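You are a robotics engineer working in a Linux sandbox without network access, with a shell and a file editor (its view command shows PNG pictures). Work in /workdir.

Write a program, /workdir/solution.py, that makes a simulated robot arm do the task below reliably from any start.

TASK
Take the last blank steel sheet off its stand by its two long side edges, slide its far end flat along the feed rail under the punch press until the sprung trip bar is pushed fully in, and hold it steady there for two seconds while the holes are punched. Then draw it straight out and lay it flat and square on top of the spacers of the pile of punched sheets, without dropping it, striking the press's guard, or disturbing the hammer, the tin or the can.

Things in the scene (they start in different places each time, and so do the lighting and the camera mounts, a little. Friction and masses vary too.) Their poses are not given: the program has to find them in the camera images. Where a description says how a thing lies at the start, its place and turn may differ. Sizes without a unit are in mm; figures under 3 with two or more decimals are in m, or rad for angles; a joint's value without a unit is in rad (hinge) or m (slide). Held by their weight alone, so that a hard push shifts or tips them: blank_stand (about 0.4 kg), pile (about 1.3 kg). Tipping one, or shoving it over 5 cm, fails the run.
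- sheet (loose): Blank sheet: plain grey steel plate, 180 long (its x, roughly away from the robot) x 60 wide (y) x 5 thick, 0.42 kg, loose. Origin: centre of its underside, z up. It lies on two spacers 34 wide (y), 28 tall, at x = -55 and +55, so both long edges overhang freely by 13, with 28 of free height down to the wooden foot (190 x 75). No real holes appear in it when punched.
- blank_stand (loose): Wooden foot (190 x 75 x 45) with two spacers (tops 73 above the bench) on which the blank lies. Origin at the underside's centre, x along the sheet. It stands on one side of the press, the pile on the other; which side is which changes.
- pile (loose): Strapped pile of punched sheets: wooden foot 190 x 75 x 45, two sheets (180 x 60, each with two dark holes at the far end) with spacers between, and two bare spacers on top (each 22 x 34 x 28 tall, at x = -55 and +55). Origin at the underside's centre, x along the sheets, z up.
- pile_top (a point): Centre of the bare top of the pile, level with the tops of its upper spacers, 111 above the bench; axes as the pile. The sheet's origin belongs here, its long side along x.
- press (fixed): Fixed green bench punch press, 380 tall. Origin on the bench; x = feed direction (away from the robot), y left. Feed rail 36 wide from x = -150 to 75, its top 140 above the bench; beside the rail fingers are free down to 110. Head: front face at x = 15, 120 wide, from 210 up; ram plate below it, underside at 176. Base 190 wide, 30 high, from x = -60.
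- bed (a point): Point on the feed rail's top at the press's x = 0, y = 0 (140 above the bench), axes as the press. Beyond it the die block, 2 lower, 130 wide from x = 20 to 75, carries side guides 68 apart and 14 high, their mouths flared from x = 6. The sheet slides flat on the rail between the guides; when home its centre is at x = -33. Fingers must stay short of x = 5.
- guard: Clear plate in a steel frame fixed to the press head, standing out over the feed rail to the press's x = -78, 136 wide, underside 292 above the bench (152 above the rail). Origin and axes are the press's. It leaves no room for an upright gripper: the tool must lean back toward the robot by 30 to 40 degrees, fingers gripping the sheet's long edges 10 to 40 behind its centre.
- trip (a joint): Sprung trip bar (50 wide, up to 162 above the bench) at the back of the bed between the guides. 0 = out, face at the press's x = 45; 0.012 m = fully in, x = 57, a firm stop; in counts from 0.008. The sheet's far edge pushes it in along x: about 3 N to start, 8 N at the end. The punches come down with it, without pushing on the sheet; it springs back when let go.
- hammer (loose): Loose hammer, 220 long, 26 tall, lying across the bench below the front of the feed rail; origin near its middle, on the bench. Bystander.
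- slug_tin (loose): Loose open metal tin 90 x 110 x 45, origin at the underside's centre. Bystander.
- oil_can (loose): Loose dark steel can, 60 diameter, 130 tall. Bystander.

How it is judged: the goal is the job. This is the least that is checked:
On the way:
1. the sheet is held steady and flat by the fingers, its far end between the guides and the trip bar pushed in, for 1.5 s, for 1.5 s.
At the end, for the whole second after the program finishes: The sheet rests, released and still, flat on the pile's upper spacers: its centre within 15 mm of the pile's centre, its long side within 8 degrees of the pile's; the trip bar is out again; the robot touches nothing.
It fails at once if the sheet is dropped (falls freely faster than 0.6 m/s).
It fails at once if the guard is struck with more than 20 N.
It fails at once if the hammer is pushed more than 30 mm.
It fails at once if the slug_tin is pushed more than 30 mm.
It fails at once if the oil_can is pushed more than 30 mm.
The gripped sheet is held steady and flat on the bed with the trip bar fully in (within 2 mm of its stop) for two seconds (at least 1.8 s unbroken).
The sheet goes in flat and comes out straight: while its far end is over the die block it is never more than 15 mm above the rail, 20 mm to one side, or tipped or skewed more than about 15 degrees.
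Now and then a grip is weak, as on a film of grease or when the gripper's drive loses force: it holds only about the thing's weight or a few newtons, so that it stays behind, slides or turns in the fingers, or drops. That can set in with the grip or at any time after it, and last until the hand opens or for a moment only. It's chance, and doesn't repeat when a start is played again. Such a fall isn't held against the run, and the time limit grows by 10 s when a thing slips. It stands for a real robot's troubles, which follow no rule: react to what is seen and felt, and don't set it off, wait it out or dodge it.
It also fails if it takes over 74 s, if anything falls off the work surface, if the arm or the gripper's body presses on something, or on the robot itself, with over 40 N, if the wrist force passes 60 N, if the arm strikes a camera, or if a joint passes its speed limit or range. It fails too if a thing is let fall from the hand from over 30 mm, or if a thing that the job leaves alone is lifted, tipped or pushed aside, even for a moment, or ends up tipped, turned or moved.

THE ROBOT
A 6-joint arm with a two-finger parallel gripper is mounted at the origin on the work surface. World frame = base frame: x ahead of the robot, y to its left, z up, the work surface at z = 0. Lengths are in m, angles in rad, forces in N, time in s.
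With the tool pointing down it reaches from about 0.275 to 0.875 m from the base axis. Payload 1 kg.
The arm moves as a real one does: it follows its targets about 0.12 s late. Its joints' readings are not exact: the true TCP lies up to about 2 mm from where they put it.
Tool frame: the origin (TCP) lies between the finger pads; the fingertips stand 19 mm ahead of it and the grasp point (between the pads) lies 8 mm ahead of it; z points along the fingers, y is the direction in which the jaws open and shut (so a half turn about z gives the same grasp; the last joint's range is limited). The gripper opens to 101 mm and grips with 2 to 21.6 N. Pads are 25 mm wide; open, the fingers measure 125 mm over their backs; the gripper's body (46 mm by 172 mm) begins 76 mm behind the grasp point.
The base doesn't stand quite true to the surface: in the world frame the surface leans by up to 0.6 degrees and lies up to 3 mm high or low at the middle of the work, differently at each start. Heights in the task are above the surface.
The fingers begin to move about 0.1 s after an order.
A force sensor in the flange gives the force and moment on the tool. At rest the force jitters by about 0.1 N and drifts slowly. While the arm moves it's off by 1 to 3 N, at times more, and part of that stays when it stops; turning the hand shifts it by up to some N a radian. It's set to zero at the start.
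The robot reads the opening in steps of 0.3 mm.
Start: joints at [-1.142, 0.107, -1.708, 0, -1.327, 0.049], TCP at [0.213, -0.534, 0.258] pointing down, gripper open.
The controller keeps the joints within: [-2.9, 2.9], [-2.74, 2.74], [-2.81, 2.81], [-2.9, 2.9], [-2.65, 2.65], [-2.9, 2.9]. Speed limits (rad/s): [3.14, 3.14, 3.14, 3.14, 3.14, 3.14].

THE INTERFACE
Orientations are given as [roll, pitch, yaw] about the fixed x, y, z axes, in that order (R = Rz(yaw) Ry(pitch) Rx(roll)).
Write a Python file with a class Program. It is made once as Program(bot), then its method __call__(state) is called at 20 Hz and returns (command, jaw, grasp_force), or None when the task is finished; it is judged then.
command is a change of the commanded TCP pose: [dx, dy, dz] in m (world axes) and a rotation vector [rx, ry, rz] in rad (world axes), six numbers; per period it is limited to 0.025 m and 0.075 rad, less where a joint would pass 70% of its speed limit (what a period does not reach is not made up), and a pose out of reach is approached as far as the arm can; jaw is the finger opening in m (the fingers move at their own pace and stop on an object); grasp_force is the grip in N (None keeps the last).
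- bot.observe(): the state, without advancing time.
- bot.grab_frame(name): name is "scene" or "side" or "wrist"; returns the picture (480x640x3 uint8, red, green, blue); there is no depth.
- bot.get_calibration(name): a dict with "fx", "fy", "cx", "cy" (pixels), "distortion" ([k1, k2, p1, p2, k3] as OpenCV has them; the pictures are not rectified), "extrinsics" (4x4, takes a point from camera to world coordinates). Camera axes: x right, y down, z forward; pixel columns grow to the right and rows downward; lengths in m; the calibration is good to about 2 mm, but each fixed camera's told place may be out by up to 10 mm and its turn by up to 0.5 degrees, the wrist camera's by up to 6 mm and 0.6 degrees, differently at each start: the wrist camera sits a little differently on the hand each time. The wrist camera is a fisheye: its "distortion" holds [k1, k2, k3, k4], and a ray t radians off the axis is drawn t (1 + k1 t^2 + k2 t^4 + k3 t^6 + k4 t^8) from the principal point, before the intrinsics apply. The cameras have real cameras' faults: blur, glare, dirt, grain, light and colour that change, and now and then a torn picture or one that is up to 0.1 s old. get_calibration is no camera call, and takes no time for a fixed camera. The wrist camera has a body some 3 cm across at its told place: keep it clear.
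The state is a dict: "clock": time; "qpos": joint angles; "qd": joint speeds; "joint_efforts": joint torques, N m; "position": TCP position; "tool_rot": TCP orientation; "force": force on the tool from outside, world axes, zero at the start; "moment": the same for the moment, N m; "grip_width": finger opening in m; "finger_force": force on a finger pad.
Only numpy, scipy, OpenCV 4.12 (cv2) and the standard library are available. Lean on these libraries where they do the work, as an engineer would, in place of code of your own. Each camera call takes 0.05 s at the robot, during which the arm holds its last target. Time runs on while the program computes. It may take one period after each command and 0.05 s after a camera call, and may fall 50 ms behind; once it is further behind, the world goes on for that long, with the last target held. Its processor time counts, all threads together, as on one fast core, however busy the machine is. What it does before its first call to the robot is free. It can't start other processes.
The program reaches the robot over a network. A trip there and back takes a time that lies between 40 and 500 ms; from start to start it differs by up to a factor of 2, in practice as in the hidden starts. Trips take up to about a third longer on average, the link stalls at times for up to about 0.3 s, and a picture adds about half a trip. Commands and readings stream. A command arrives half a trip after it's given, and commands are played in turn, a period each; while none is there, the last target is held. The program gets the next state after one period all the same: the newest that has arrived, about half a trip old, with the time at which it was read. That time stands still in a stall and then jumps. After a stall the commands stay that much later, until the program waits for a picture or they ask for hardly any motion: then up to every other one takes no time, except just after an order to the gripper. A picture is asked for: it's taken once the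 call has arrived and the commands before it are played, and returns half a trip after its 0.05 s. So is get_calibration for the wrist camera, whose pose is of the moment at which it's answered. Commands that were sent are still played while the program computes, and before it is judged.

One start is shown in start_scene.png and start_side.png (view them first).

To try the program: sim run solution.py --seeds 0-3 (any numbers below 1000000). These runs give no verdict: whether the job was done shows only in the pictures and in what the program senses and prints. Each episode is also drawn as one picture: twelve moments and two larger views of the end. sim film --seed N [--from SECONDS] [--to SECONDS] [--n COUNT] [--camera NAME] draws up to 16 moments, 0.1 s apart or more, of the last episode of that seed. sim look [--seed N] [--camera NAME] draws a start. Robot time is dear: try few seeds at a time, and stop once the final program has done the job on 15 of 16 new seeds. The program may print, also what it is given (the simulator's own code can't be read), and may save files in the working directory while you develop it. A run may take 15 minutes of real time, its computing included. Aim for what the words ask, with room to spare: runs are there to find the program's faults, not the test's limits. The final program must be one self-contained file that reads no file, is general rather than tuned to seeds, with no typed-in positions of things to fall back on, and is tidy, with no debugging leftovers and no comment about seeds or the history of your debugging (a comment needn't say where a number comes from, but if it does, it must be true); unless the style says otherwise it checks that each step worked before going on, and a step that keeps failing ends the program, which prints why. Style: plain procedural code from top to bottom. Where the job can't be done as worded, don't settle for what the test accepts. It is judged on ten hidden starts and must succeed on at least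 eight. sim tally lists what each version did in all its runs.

```bash
cd /workdir; ls -la; sim --help; nproc; python3 -V
```

View /workdir/start_scene.png

View /workdir/start_side.png

```text
total 708
drwxr-xr-x  3 agent agent   4096 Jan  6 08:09 .
drwxr-xr-x 23 root  root    4096 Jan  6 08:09 ..
drwxr-xr-x  2 agent agent   4096 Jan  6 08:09 pics
-rw-r--r--  1 agent agent 394972 Jan  1  1970 start_scene.png
-rw-r--r--  1 agent agent 312902 Jan  1  1970 start_side.png
usage: sim [-h] {run,look,film,tally} ...

positional arguments:
  {run,look,film,tally}

options:
  -h, --help            show this help message and exit
4
Python 3.13.15
```

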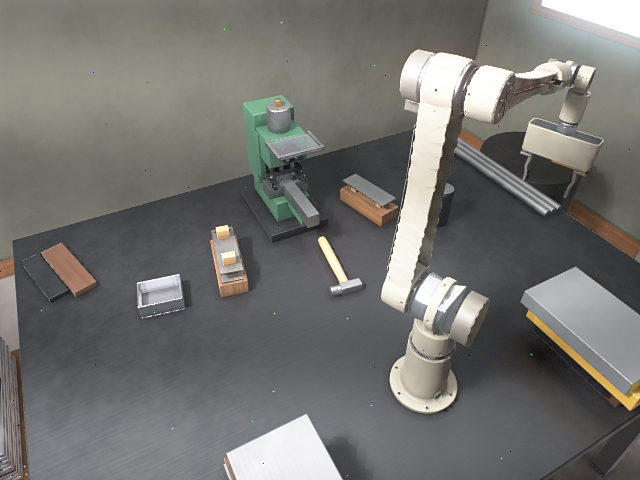

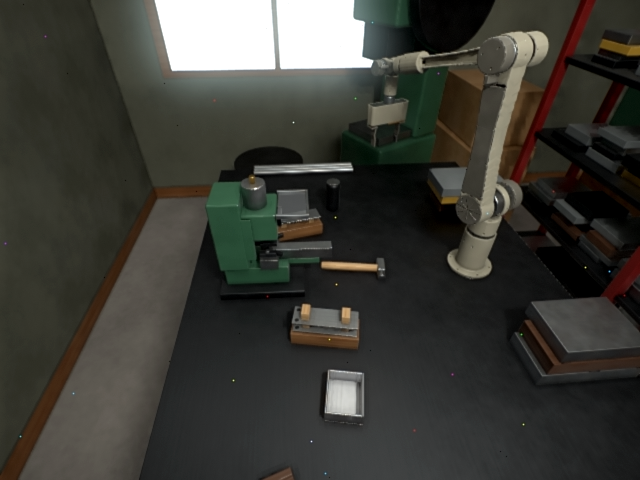

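```bash
cd /workdir; for c in run look film tally; do sim $c --help; done; ls pics; python3 -c "import cv2,scipy,numpy;print(cv2.__version__,scipy.__version__,numpy.__version__)"; pip list 2>/dev/null
```

```text
usage: sim run [-h] [--seeds SEEDS] [--film] program

positional arguments:
  program

options:
  -h, --help     show this help message and exit
  --seeds SEEDS
  --film
usage: sim look [-h] [--seed SEED] [--camera CAMERA]

options:
  -h, --help       show this help message and exit
  --seed SEED
  --camera CAMERA
usage: sim film [-h] [--seed SEED] [--from START] [--to STOP] [--n N]
                [--camera CAMERA]

options:
  -h, --help       show this help message and exit
  --seed SEED
  --from START
  --to STOP
  --n N
  --camera CAMERA
usage: sim tally [-h] [program]

positional arguments:
  program

options:
  -h, --help  show this help message and exit
4.12.0 1.16.1 2.3.5
```

```bash
cd /workdir; for s in 0 1 2 3 4 5; do sim look --seed $s; done; sim look --seed 0 --camera wrist;  ls pics
```

```text
picture: /workdir/pics/look_1.png
picture: /workdir/pics/look_2.png
picture: /workdir/pics/look_3.png
picture: /workdir/pics/look_4.png
picture: /workdir/pics/look_5.png
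picture: /workdir/pics/look_6.png
picture: /workdir/pics/look_7.png
look_1.png
look_2.png
look_3.png
look_4.png
look_5.png
look_6.png
look_7.png
```

```bash
cd /workdir; python3 -c "
import cv2,numpy as np
I=[cv2.imread(f'pics/look_{i}.png') for i in range(1,8)]
print([i.shape for i in I])
cv2.imwrite('m.png',np.vstack([np.hstack(I[0:3]),np.hstack(I[3:6])]))"
```

View /workdir/m.png

View /workdir/pics/look_7.png

```text
[(480, 640, 3), (480, 640, 3), (480, 640, 3), (480, 640, 3), (480, 640, 3), (480, 640, 3), (480, 640, 3)]
```

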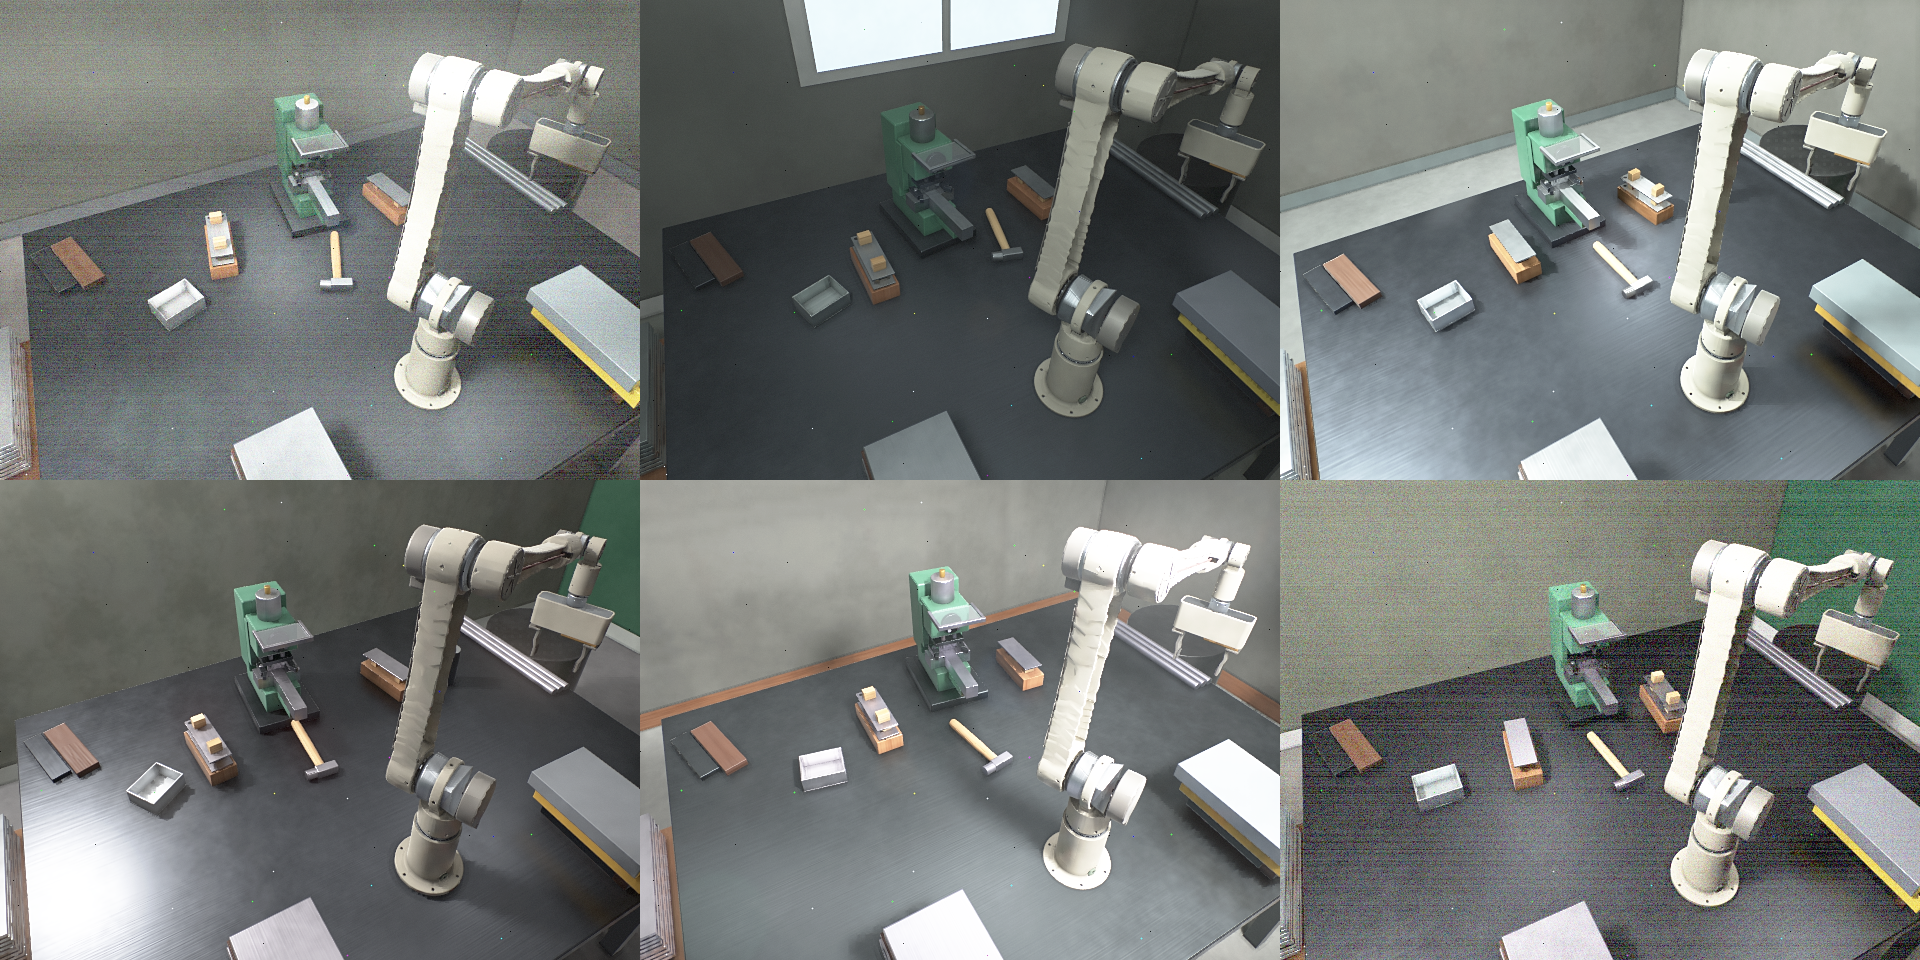

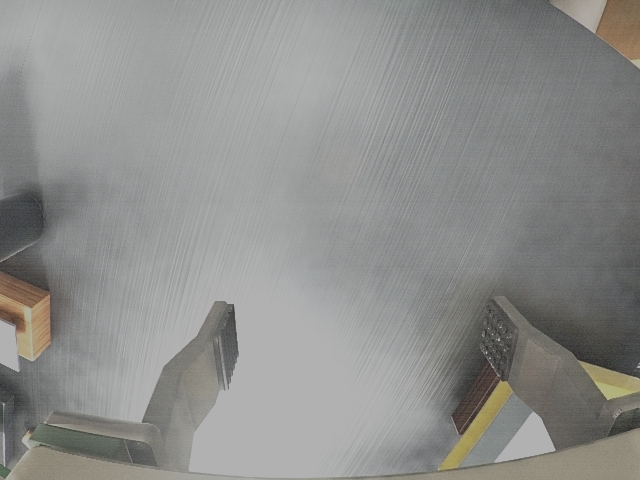

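```bash
cd /workdir; mkdir -p data; cat > probe0.py <<'E'
import numpy as np, cv2, pickle, time
np.set_printoptions(precision=4,suppress=True)
class Program:
    def __init__(s,bot):
        s.bot=bot; s.n=0
    def __call__(s,st):
        if s.n==0:
            print(st)
            out={'st':st}
            for c in ('scene','side','wrist'):
                im=s.bot.grab_frame(c); t1=s.bot.observe()['clock']; k=s.bot.get_calibration(c); print(c,k,t1,s.bot.observe()['clock'])
                out[c]=(im,k)
            pickle.dump(out,open('data/p0_%d.pkl'%int(time.time()*10),'wb'))
        s.n+=1
        print(st['clock'])
        if s.n>4: return None
        return np.zeros(6),0.1,None
E
sim run probe0.py --seeds 0-2; ls data
```

```text
seed 0: ran (2.14 s)
  peaks (forces smoothed over 0.04 s; joint_speed as a share of its limit): {'wrist_N': 0.36, 'joint_speed': 0.0}
  printed:
    {'clock': 0.0, 'qpos': array([-1.142 ,  0.1065, -1.7219,  0.0026, -1.3268,  0.049 ]), 'qd': array([ 0.0024,  0.0025, -0.0085,  0.0008, -0.0025, -0.0001]), 'joint_efforts': array([ -0.0994, -16.901 ,  13.6442,  -0.6135,  -0.0633,   0.0065]), 'position': array([ 0.2113, -0.5284,  0.25  ]), 'tool_rot': array([-3.1398,  0.0138, -1.1917]), 'force': array([0., 0., 0.]), 'moment': array([-0.    , -0.0007,  0.0004]), 'finger_force': 0.0, 'grip_width': 0.100734}
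    scene {'fx': 489.59, 'fy': 489.59, 'cx': 316.41, 'cy': 217.19, 'distortion': array([0., 0., 0., 0., 0.]), 'extrinsics': array([[-0.4611, -0.5689,  0.6809, -0.4433],
           [-0.8873,  0.2998, -0.3503,  0.5005],
           [-0.0048, -0.7658, -0.6431,  1.0041],
           [ 0.    ,  0.    ,  0.    ,  1.    ]])} 0.1417 0.1417
    side {'fx': 349.21333333333337, 'fy': 349.21333333333337, 'cx': 317.3733333333333, 'cy': 245.17999999999998, 'distortion': array([0., 0., 0., 0., 0.]), 'extrinsics': array([[-0.995 ,  0.0479, -0.0878,  0.6428],
           [ 0.0979,  0.645 , -0.7579,  0.8613],
           [ 0.0203, -0.7627, -0.6465,  0.8416],
           [ 0.    ,  0.    ,  0.    ,  1.    ]])} 0.3 0.3
    wrist {'fx': 419.3, 'fy': 419.0, 'cx': 319.5, 'cy': 239.5, 'distortion': array([-0.012,  0.   ,  0.   ,  0.   ]), 'extrinsics': array([[-0.929 , -0.3535, -0.1099,  0.2551],
           [-0.3701,  0.8853,  0.2816, -0.5966],
           [-0.0023,  0.3023, -0.9532,  0.3771],
           [ 0.    ,  0.    ,  0.    ,  1.    ]])} 0.4833 0.5583
    0.0
    0.6083
    0.6667
    0.7083
    0.7667
seed 1: ran (2.01 s)
  peaks (forces smoothed over 0.04 s; joint_speed as a share of its limit): {'wrist_N': 0.36, 'joint_speed': 0.0}
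  printed:
    {'clock': 0.0, 'qpos': array([-1.1421,  0.1065, -1.7219,  0.0025, -1.3268,  0.049 ]), 'qd': array([ 0.0009,  0.004 , -0.0072,  0.0019,  0.0036,  0.0027]), 'joint_efforts': array([  0.1376, -16.9619,  13.6401,  -0.5805,  -0.0488,   0.0149]), 'position': array([ 0.2113, -0.5284,  0.25  ]), 'tool_rot': array([-3.1399,  0.0137, -1.1917]), 'force': array([0., 0., 0.]), 'moment': array([0.0078, 0.0052, 0.0029]), 'finger_force': 0.0, 'grip_width': 0.100734}
    scene {'fx': 489.59, 'fy': 489.59, 'cx': 316.41, 'cy': 217.19, 'distortion': array([0., 0., 0., 0., 0.]), 'extrinsics': array([[-0.4316, -0.572 ,  0.6976, -0.431 ],
           [-0.9021,  0.2699, -0.3368,  0.4863],
           [ 0.0044, -0.7746, -0.6324,  0.9639],
           [ 0.    ,  0.    ,  0.    ,  1.    ]])} 0.1167 0.1167
    side {'fx': 349.21333333333337, 'fy': 349.21333333333337, 'cx': 317.3733333333333, 'cy': 245.17999999999998, 'distortion': array([0., 0., 0., 0., 0.]), 'extrinsics': array([[-0.9913,  0.0902, -0.0957,  0.6494],
           [ 0.1313,  0.639 , -0.758 ,  0.8804],
           [-0.0072, -0.7639, -0.6452,  0.8475],
           [ 0.    ,  0.    ,  0.    ,  1.    ]])} 0.25 0.25
    wrist {'fx': 419.3, 'fy': 419.0, 'cx': 319.5, 'cy': 239.5, 'distortion': array([-0.012,  0.   ,  0.   ,  0.   ]), 'extrinsics': array([[-0.929 , -0.3534, -0.1097,  0.255 ],
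           [-0.3701,  0.8855,  0.2808, -0.5968],
           [-0.0021,  0.3015, -0.9535,  0.3775],
           [ 0.    ,  0.    ,  0.    ,  1.    ]])} 0.3917 0.45
    0.0
    0.5
    0.55
    0.6
    0.65
seed 2: ran (1.97 s)
  peaks (forces smoothed over 0.04 s; joint_speed as a share of its limit): {'wrist_N': 0.37, 'joint_speed': 0.0}
  printed:
    {'clock': 0.0, 'qpos': array([-1.142 ,  0.1065, -1.7219,  0.0026, -1.3268,  0.049 ]), 'qd': array([ 0.0002,  0.0021, -0.0029,  0.003 ,  0.0017, -0.0024]), 'joint_efforts': array([ -0.0722, -16.9285,  13.6457,  -0.6201,  -0.061 ,  -0.0117]), 'position': array([ 0.2114, -0.5284,  0.25  ]), 'tool_rot': array([-3.1397,  0.0138, -1.1917]), 'force': array([0., 0., 0.]), 'moment': array([-0.0001,  0.0011,  0.0009]), 'finger_force': 0.0, 'grip_width': 0.100734}
    scene {'fx': 489.59, 'fy': 489.59, 'cx': 316.41, 'cy': 217.19, 'distortion': array([0., 0., 0., 0., 0.]), 'extrinsics': array([[-0.4925, -0.5371,  0.6848, -0.4272],
           [-0.8695,  0.3372, -0.3609,  0.5086],
           [-0.0371, -0.7732, -0.6331,  0.9815],
           [ 0.    ,  0.    ,  0.    ,  1.    ]])} 0.1083 0.1083
    side {'fx': 349.21333333333337, 'fy': 349.21333333333337, 'cx': 317.3733333333333, 'cy': 245.17999999999998, 'distortion': array([0., 0., 0., 0., 0.]), 'extrinsics': array([[-0.9963,  0.0566, -0.064 ,  0.6382],
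           [ 0.0855,  0.656 , -0.7499,  0.8803],
           [-0.0004, -0.7526, -0.6585,  0.8772],
           [ 0.    ,  0.    ,  0.    ,  1.    ]])} 0.2333 0.2333
    wrist {'fx': 419.3, 'fy': 419.0, 'cx': 319.5, 'cy': 239.5, 'distortion': array([-0.012,  0.   ,  0.   ,  0.   ]), 'extrinsics': array([[-0.9289, -0.3536, -0.1096,  0.2552],
           [-0.3702,  0.8854,  0.281 , -0.5967],
           [-0.0023,  0.3016, -0.9534,  0.3775],
           [ 0.    ,  0.    ,  0.    ,  1.    ]])} 0.3667 0.4167
    0.0
    0.4667
    0.5167
    0.5667
    0.6167
seed 0 drawn, picture: /workdir/pics/film_3_0.png
seed 1 drawn, picture: /workdir/pics/film_3_1.png
seed 2 drawn, picture: /workdir/pics/film_3_2.png
3 run
p0_17992230331.pkl
p0_17992230334.pkl
p0_17992230336.pkl
```

```bash
cd /workdir; cat > t0.py <<'E'
import pickle,glob,cv2,numpy as np
from scipy.spatial.transform import Rotation as Ro
np.set_printoptions(precision=4,suppress=True)
rows=[]
for f in sorted(glob.glob('data/p0_*')):
    D=pickle.load(open(f,'rb')); st=D['st']
    T=np.eye(4);T[:3,:3]=Ro.from_euler('xyz',st['tool_rot']).as_matrix();T[:3,3]=st['position']
    print(np.linalg.inv(T)@D['wrist'][1]['extrinsics'])
    r=[]
    for c in ('scene','side'):
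        im,k=D[c]; E=np.linalg.inv(k['extrinsics'])
        xs=np.arange(0.95,0.15,-0.0015);ys=np.arange(0.6,-0.6,-0.0015)
        X,Y=np.meshgrid(xs,ys,indexing='ij');P=np.stack([X,Y,X*0+0.045],-1)@E[:3,:3].T+E[:3,3]
        u=(P[...,0]/P[...,2]*k['fx']+k['cx']).astype('f');v=(P[...,1]/P[...,2]*k['fy']+k['cy']).astype('f')
        o=cv2.remap(im,u,v,cv2.INTER_CUBIC)
        for x in np.arange(.2,.95,.1): cv2.putText(o,'%.1f'%x,(0,int((.95-x)/.0015)),0,.4,(255,255,0))
        for y in np.arange(-.5,.6,.1): cv2.putText(o,'|%.1f'%y,(int((.6-y)/.0015),520),0,.4,(255,255,0))
        r.append(o)
    rows.append(np.hstack(r))
cv2.imwrite('m.png',np.vstack(rows)[...,::-1])
E
python3 t0.py
```

View /workdir/m.png

```text
[[ 0.0001 -0.9575 -0.2884  0.0779]
 [ 1.      0.0002 -0.0003 -0.0156]
 [ 0.0004 -0.2884  0.9575 -0.1286]
 [ 0.      0.      0.      1.    ]]
[[ 0.0001 -0.9575 -0.2884  0.0779]
 [ 1.      0.0003 -0.0004 -0.0156]
 [ 0.0005 -0.2884  0.9575 -0.1285]
 [ 0.      0.      0.      1.    ]]
[[ 0.0001 -0.9573 -0.2891  0.0778]
 [ 1.      0.0002 -0.0004 -0.0156]
 [ 0.0005 -0.2891  0.9573 -0.1281]
 [ 0.      0.      0.      1.    ]]
```

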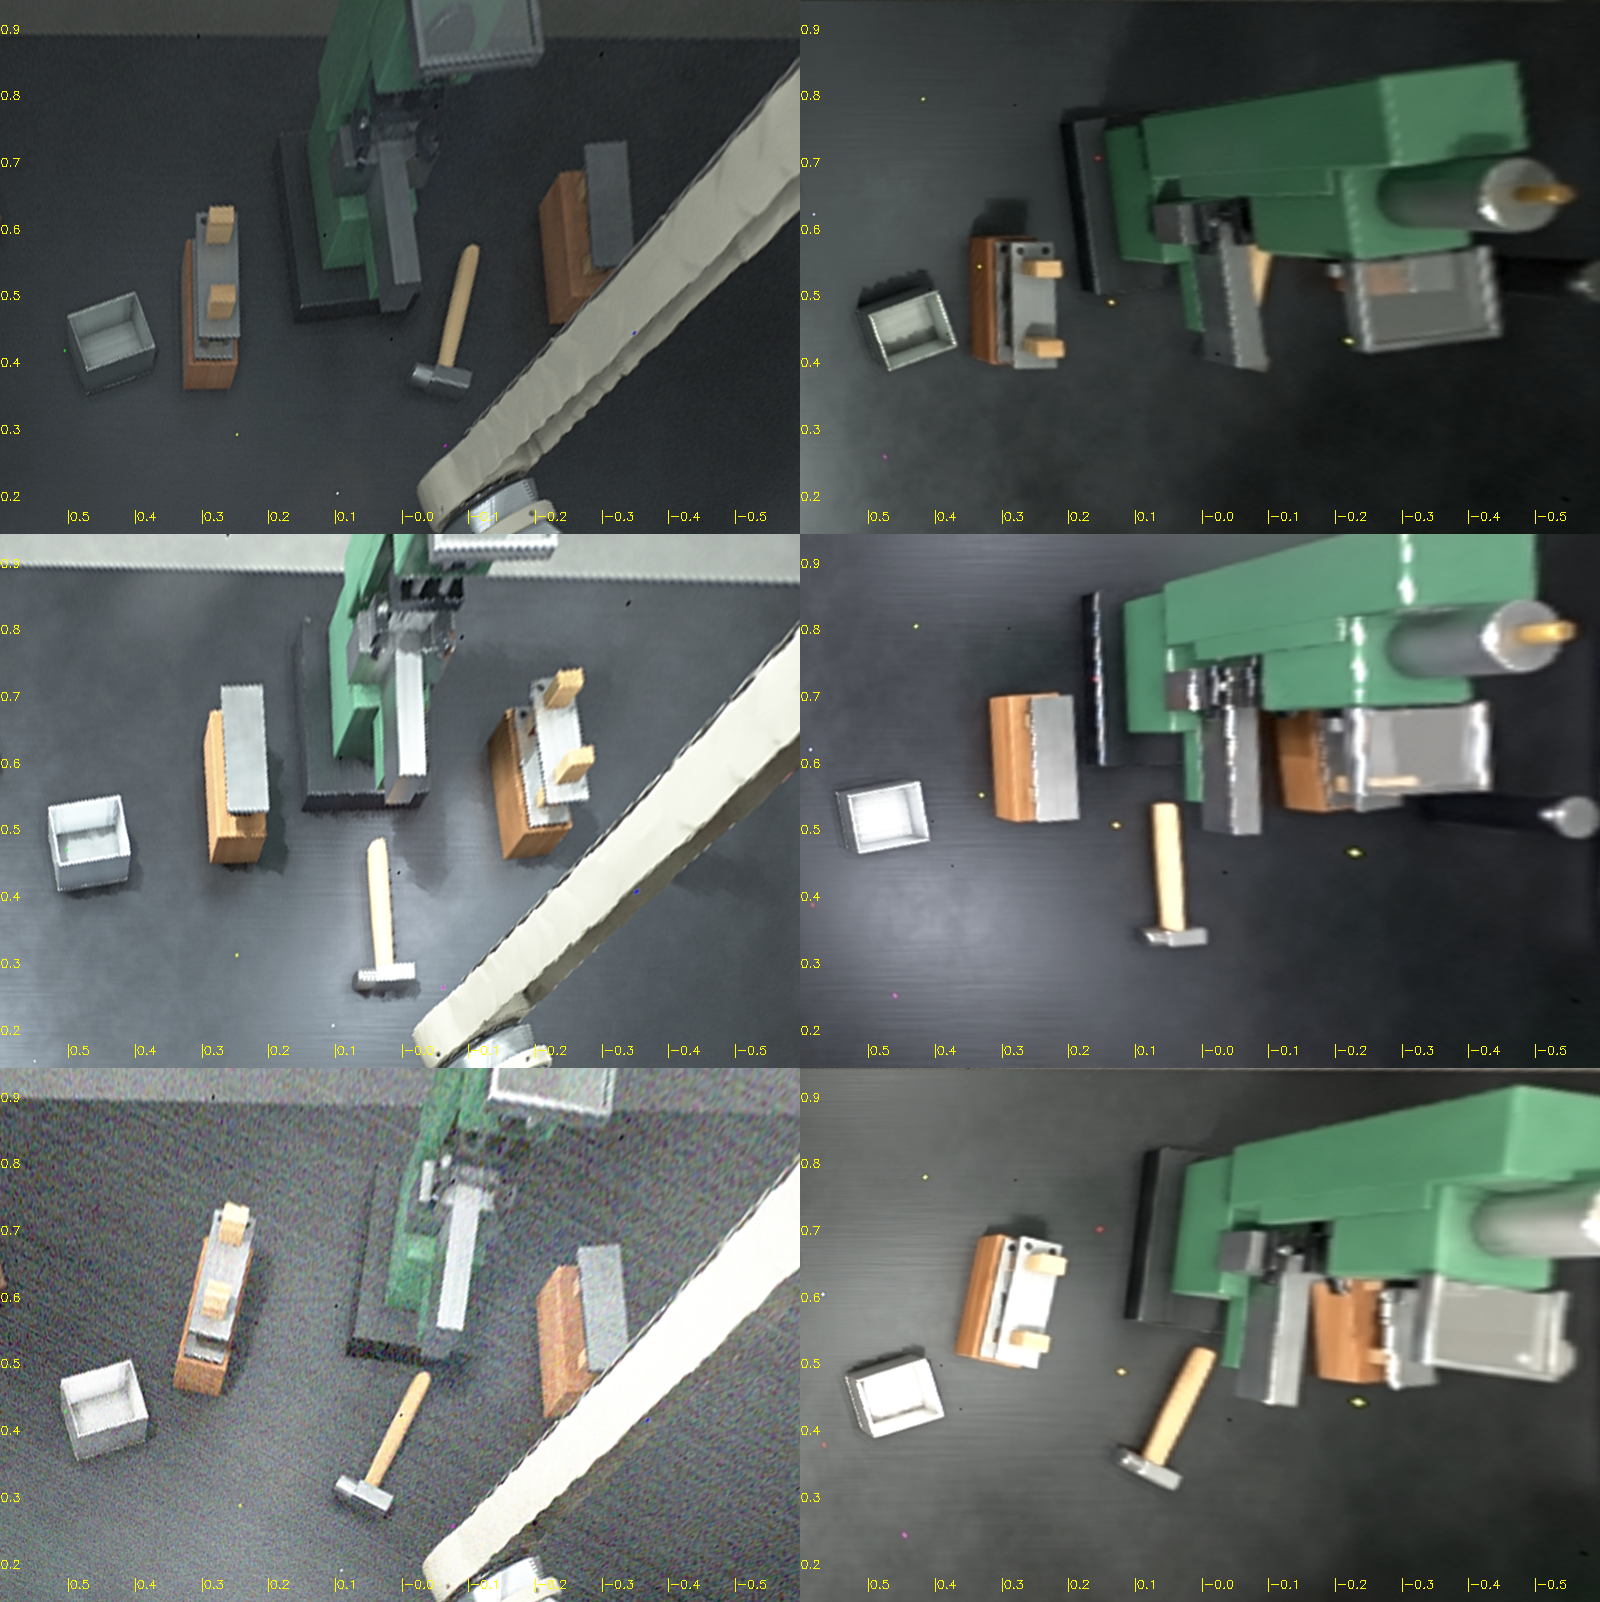

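```bash
cd /workdir; cat > probe1.py <<'E'
import numpy as np, cv2, pickle, time
from scipy.spatial.transform import Rotation as Ro
np.set_printoptions(precision=4,suppress=True)
def rot(yaw,lean): return Ro.from_euler('xyz',[np.pi,-np.radians(lean),np.radians(yaw)])
class Program:
    def __init__(s,bot):
        s.bot=bot; s.g=s.run(); s.log=[]; s.views=[]; s.jaw=.101
        s.p=np.array([0.213,-0.534,0.258]); s.R=None
    def __call__(s,st):
        s.st=st
        if s.R is None: s.R=Ro.from_euler('xyz',[np.pi,0,-1.191])
        s.log.append((st,s.p.copy(),s.R.as_rotvec()))
        c=next(s.g,None)
        return None if c is None else (c,s.jaw,None)
    def move(s,p,R,T):
        p0,R0=s.p.copy(),s.R; rv=(R*R0.inv()).as_rotvec(); n=int(T*20); a0=0
        for i in range(1,n+1):
            t=i/n;a=t*t*(3-2*t); d=np.r_[(np.array(p)-p0)*(a-a0),rv*(a-a0)];a0=a
            s.p=s.p+d[:3]; s.R=Ro.from_rotvec(d[3:])*s.R
            yield d
    def wait(s,T):
        for i in range(int(T*20)): yield np.zeros(6)
    def snap(s,cams=('wrist',)):
        for c in cams:
            im=s.bot.grab_frame(c); s.views.append(dict(cam=c,im=im,st=s.bot.observe(),k=s.bot.get_calibration(c)))
    def run(s):
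        s.snap(('scene','side','wrist'))
        for p,y,l,T in [((.36,-.22,.26),0,20,2.2),((.37,-.2,.22),0,40,1),((.33,-.08,.27),20,40,1),((.36,.04,.22),0,40,1),((.33,.16,.27),-20,40,1),((.37,.28,.22),0,40,1.2),((.38,.29,.25),0,5,1.2)]:
            yield from s.move(p,rot(y,l),T); yield from s.wait(.6); s.snap()
        s.snap(('scene','side'))
        for j in (.06,.02):
            s.jaw=j; yield from s.wait(1); s.snap()
        pickle.dump(dict(views=s.views,log=s.log),open('data/p1_%d.pkl'%int(time.time()*10),'wb'))
E
sim run probe1.py --seeds 0-3; ls data
```

```text
seed 0: ran (19.34 s)
  peaks (forces smoothed over 0.04 s; joint_speed as a share of its limit): {'wrist_N': 1.91, 'joint_speed': 0.7}
seed 1: ran (18.68 s)
  peaks (forces smoothed over 0.04 s; joint_speed as a share of its limit): {'wrist_N': 0.91, 'joint_speed': 0.7}
seed 2: ran (18.62 s, 0.1 s of it while the program computed)
  peaks (forces smoothed over 0.04 s; joint_speed as a share of its limit): {'wrist_N': 0.93, 'joint_speed': 0.7}
seed 3: ran (19.13 s, 0.12 s of it while the program computed)
  peaks (forces smoothed over 0.04 s; joint_speed as a share of its limit): {'wrist_N': 0.83, 'joint_speed': 0.7}
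seed 0 drawn, picture: /workdir/pics/film_7_0.png
seed 1 drawn, picture: /workdir/pics/film_7_1.png
seed 2 drawn, picture: /workdir/pics/film_7_2.png
seed 3 drawn, picture: /workdir/pics/film_7_3.png
4 run
p0_17992230331.pkl
p0_17992230334.pkl
p0_17992230336.pkl
p1_17992231534.pkl
p1_17992231540.pkl
p1_17992231556.pkl
p1_17992231561.pkl
```

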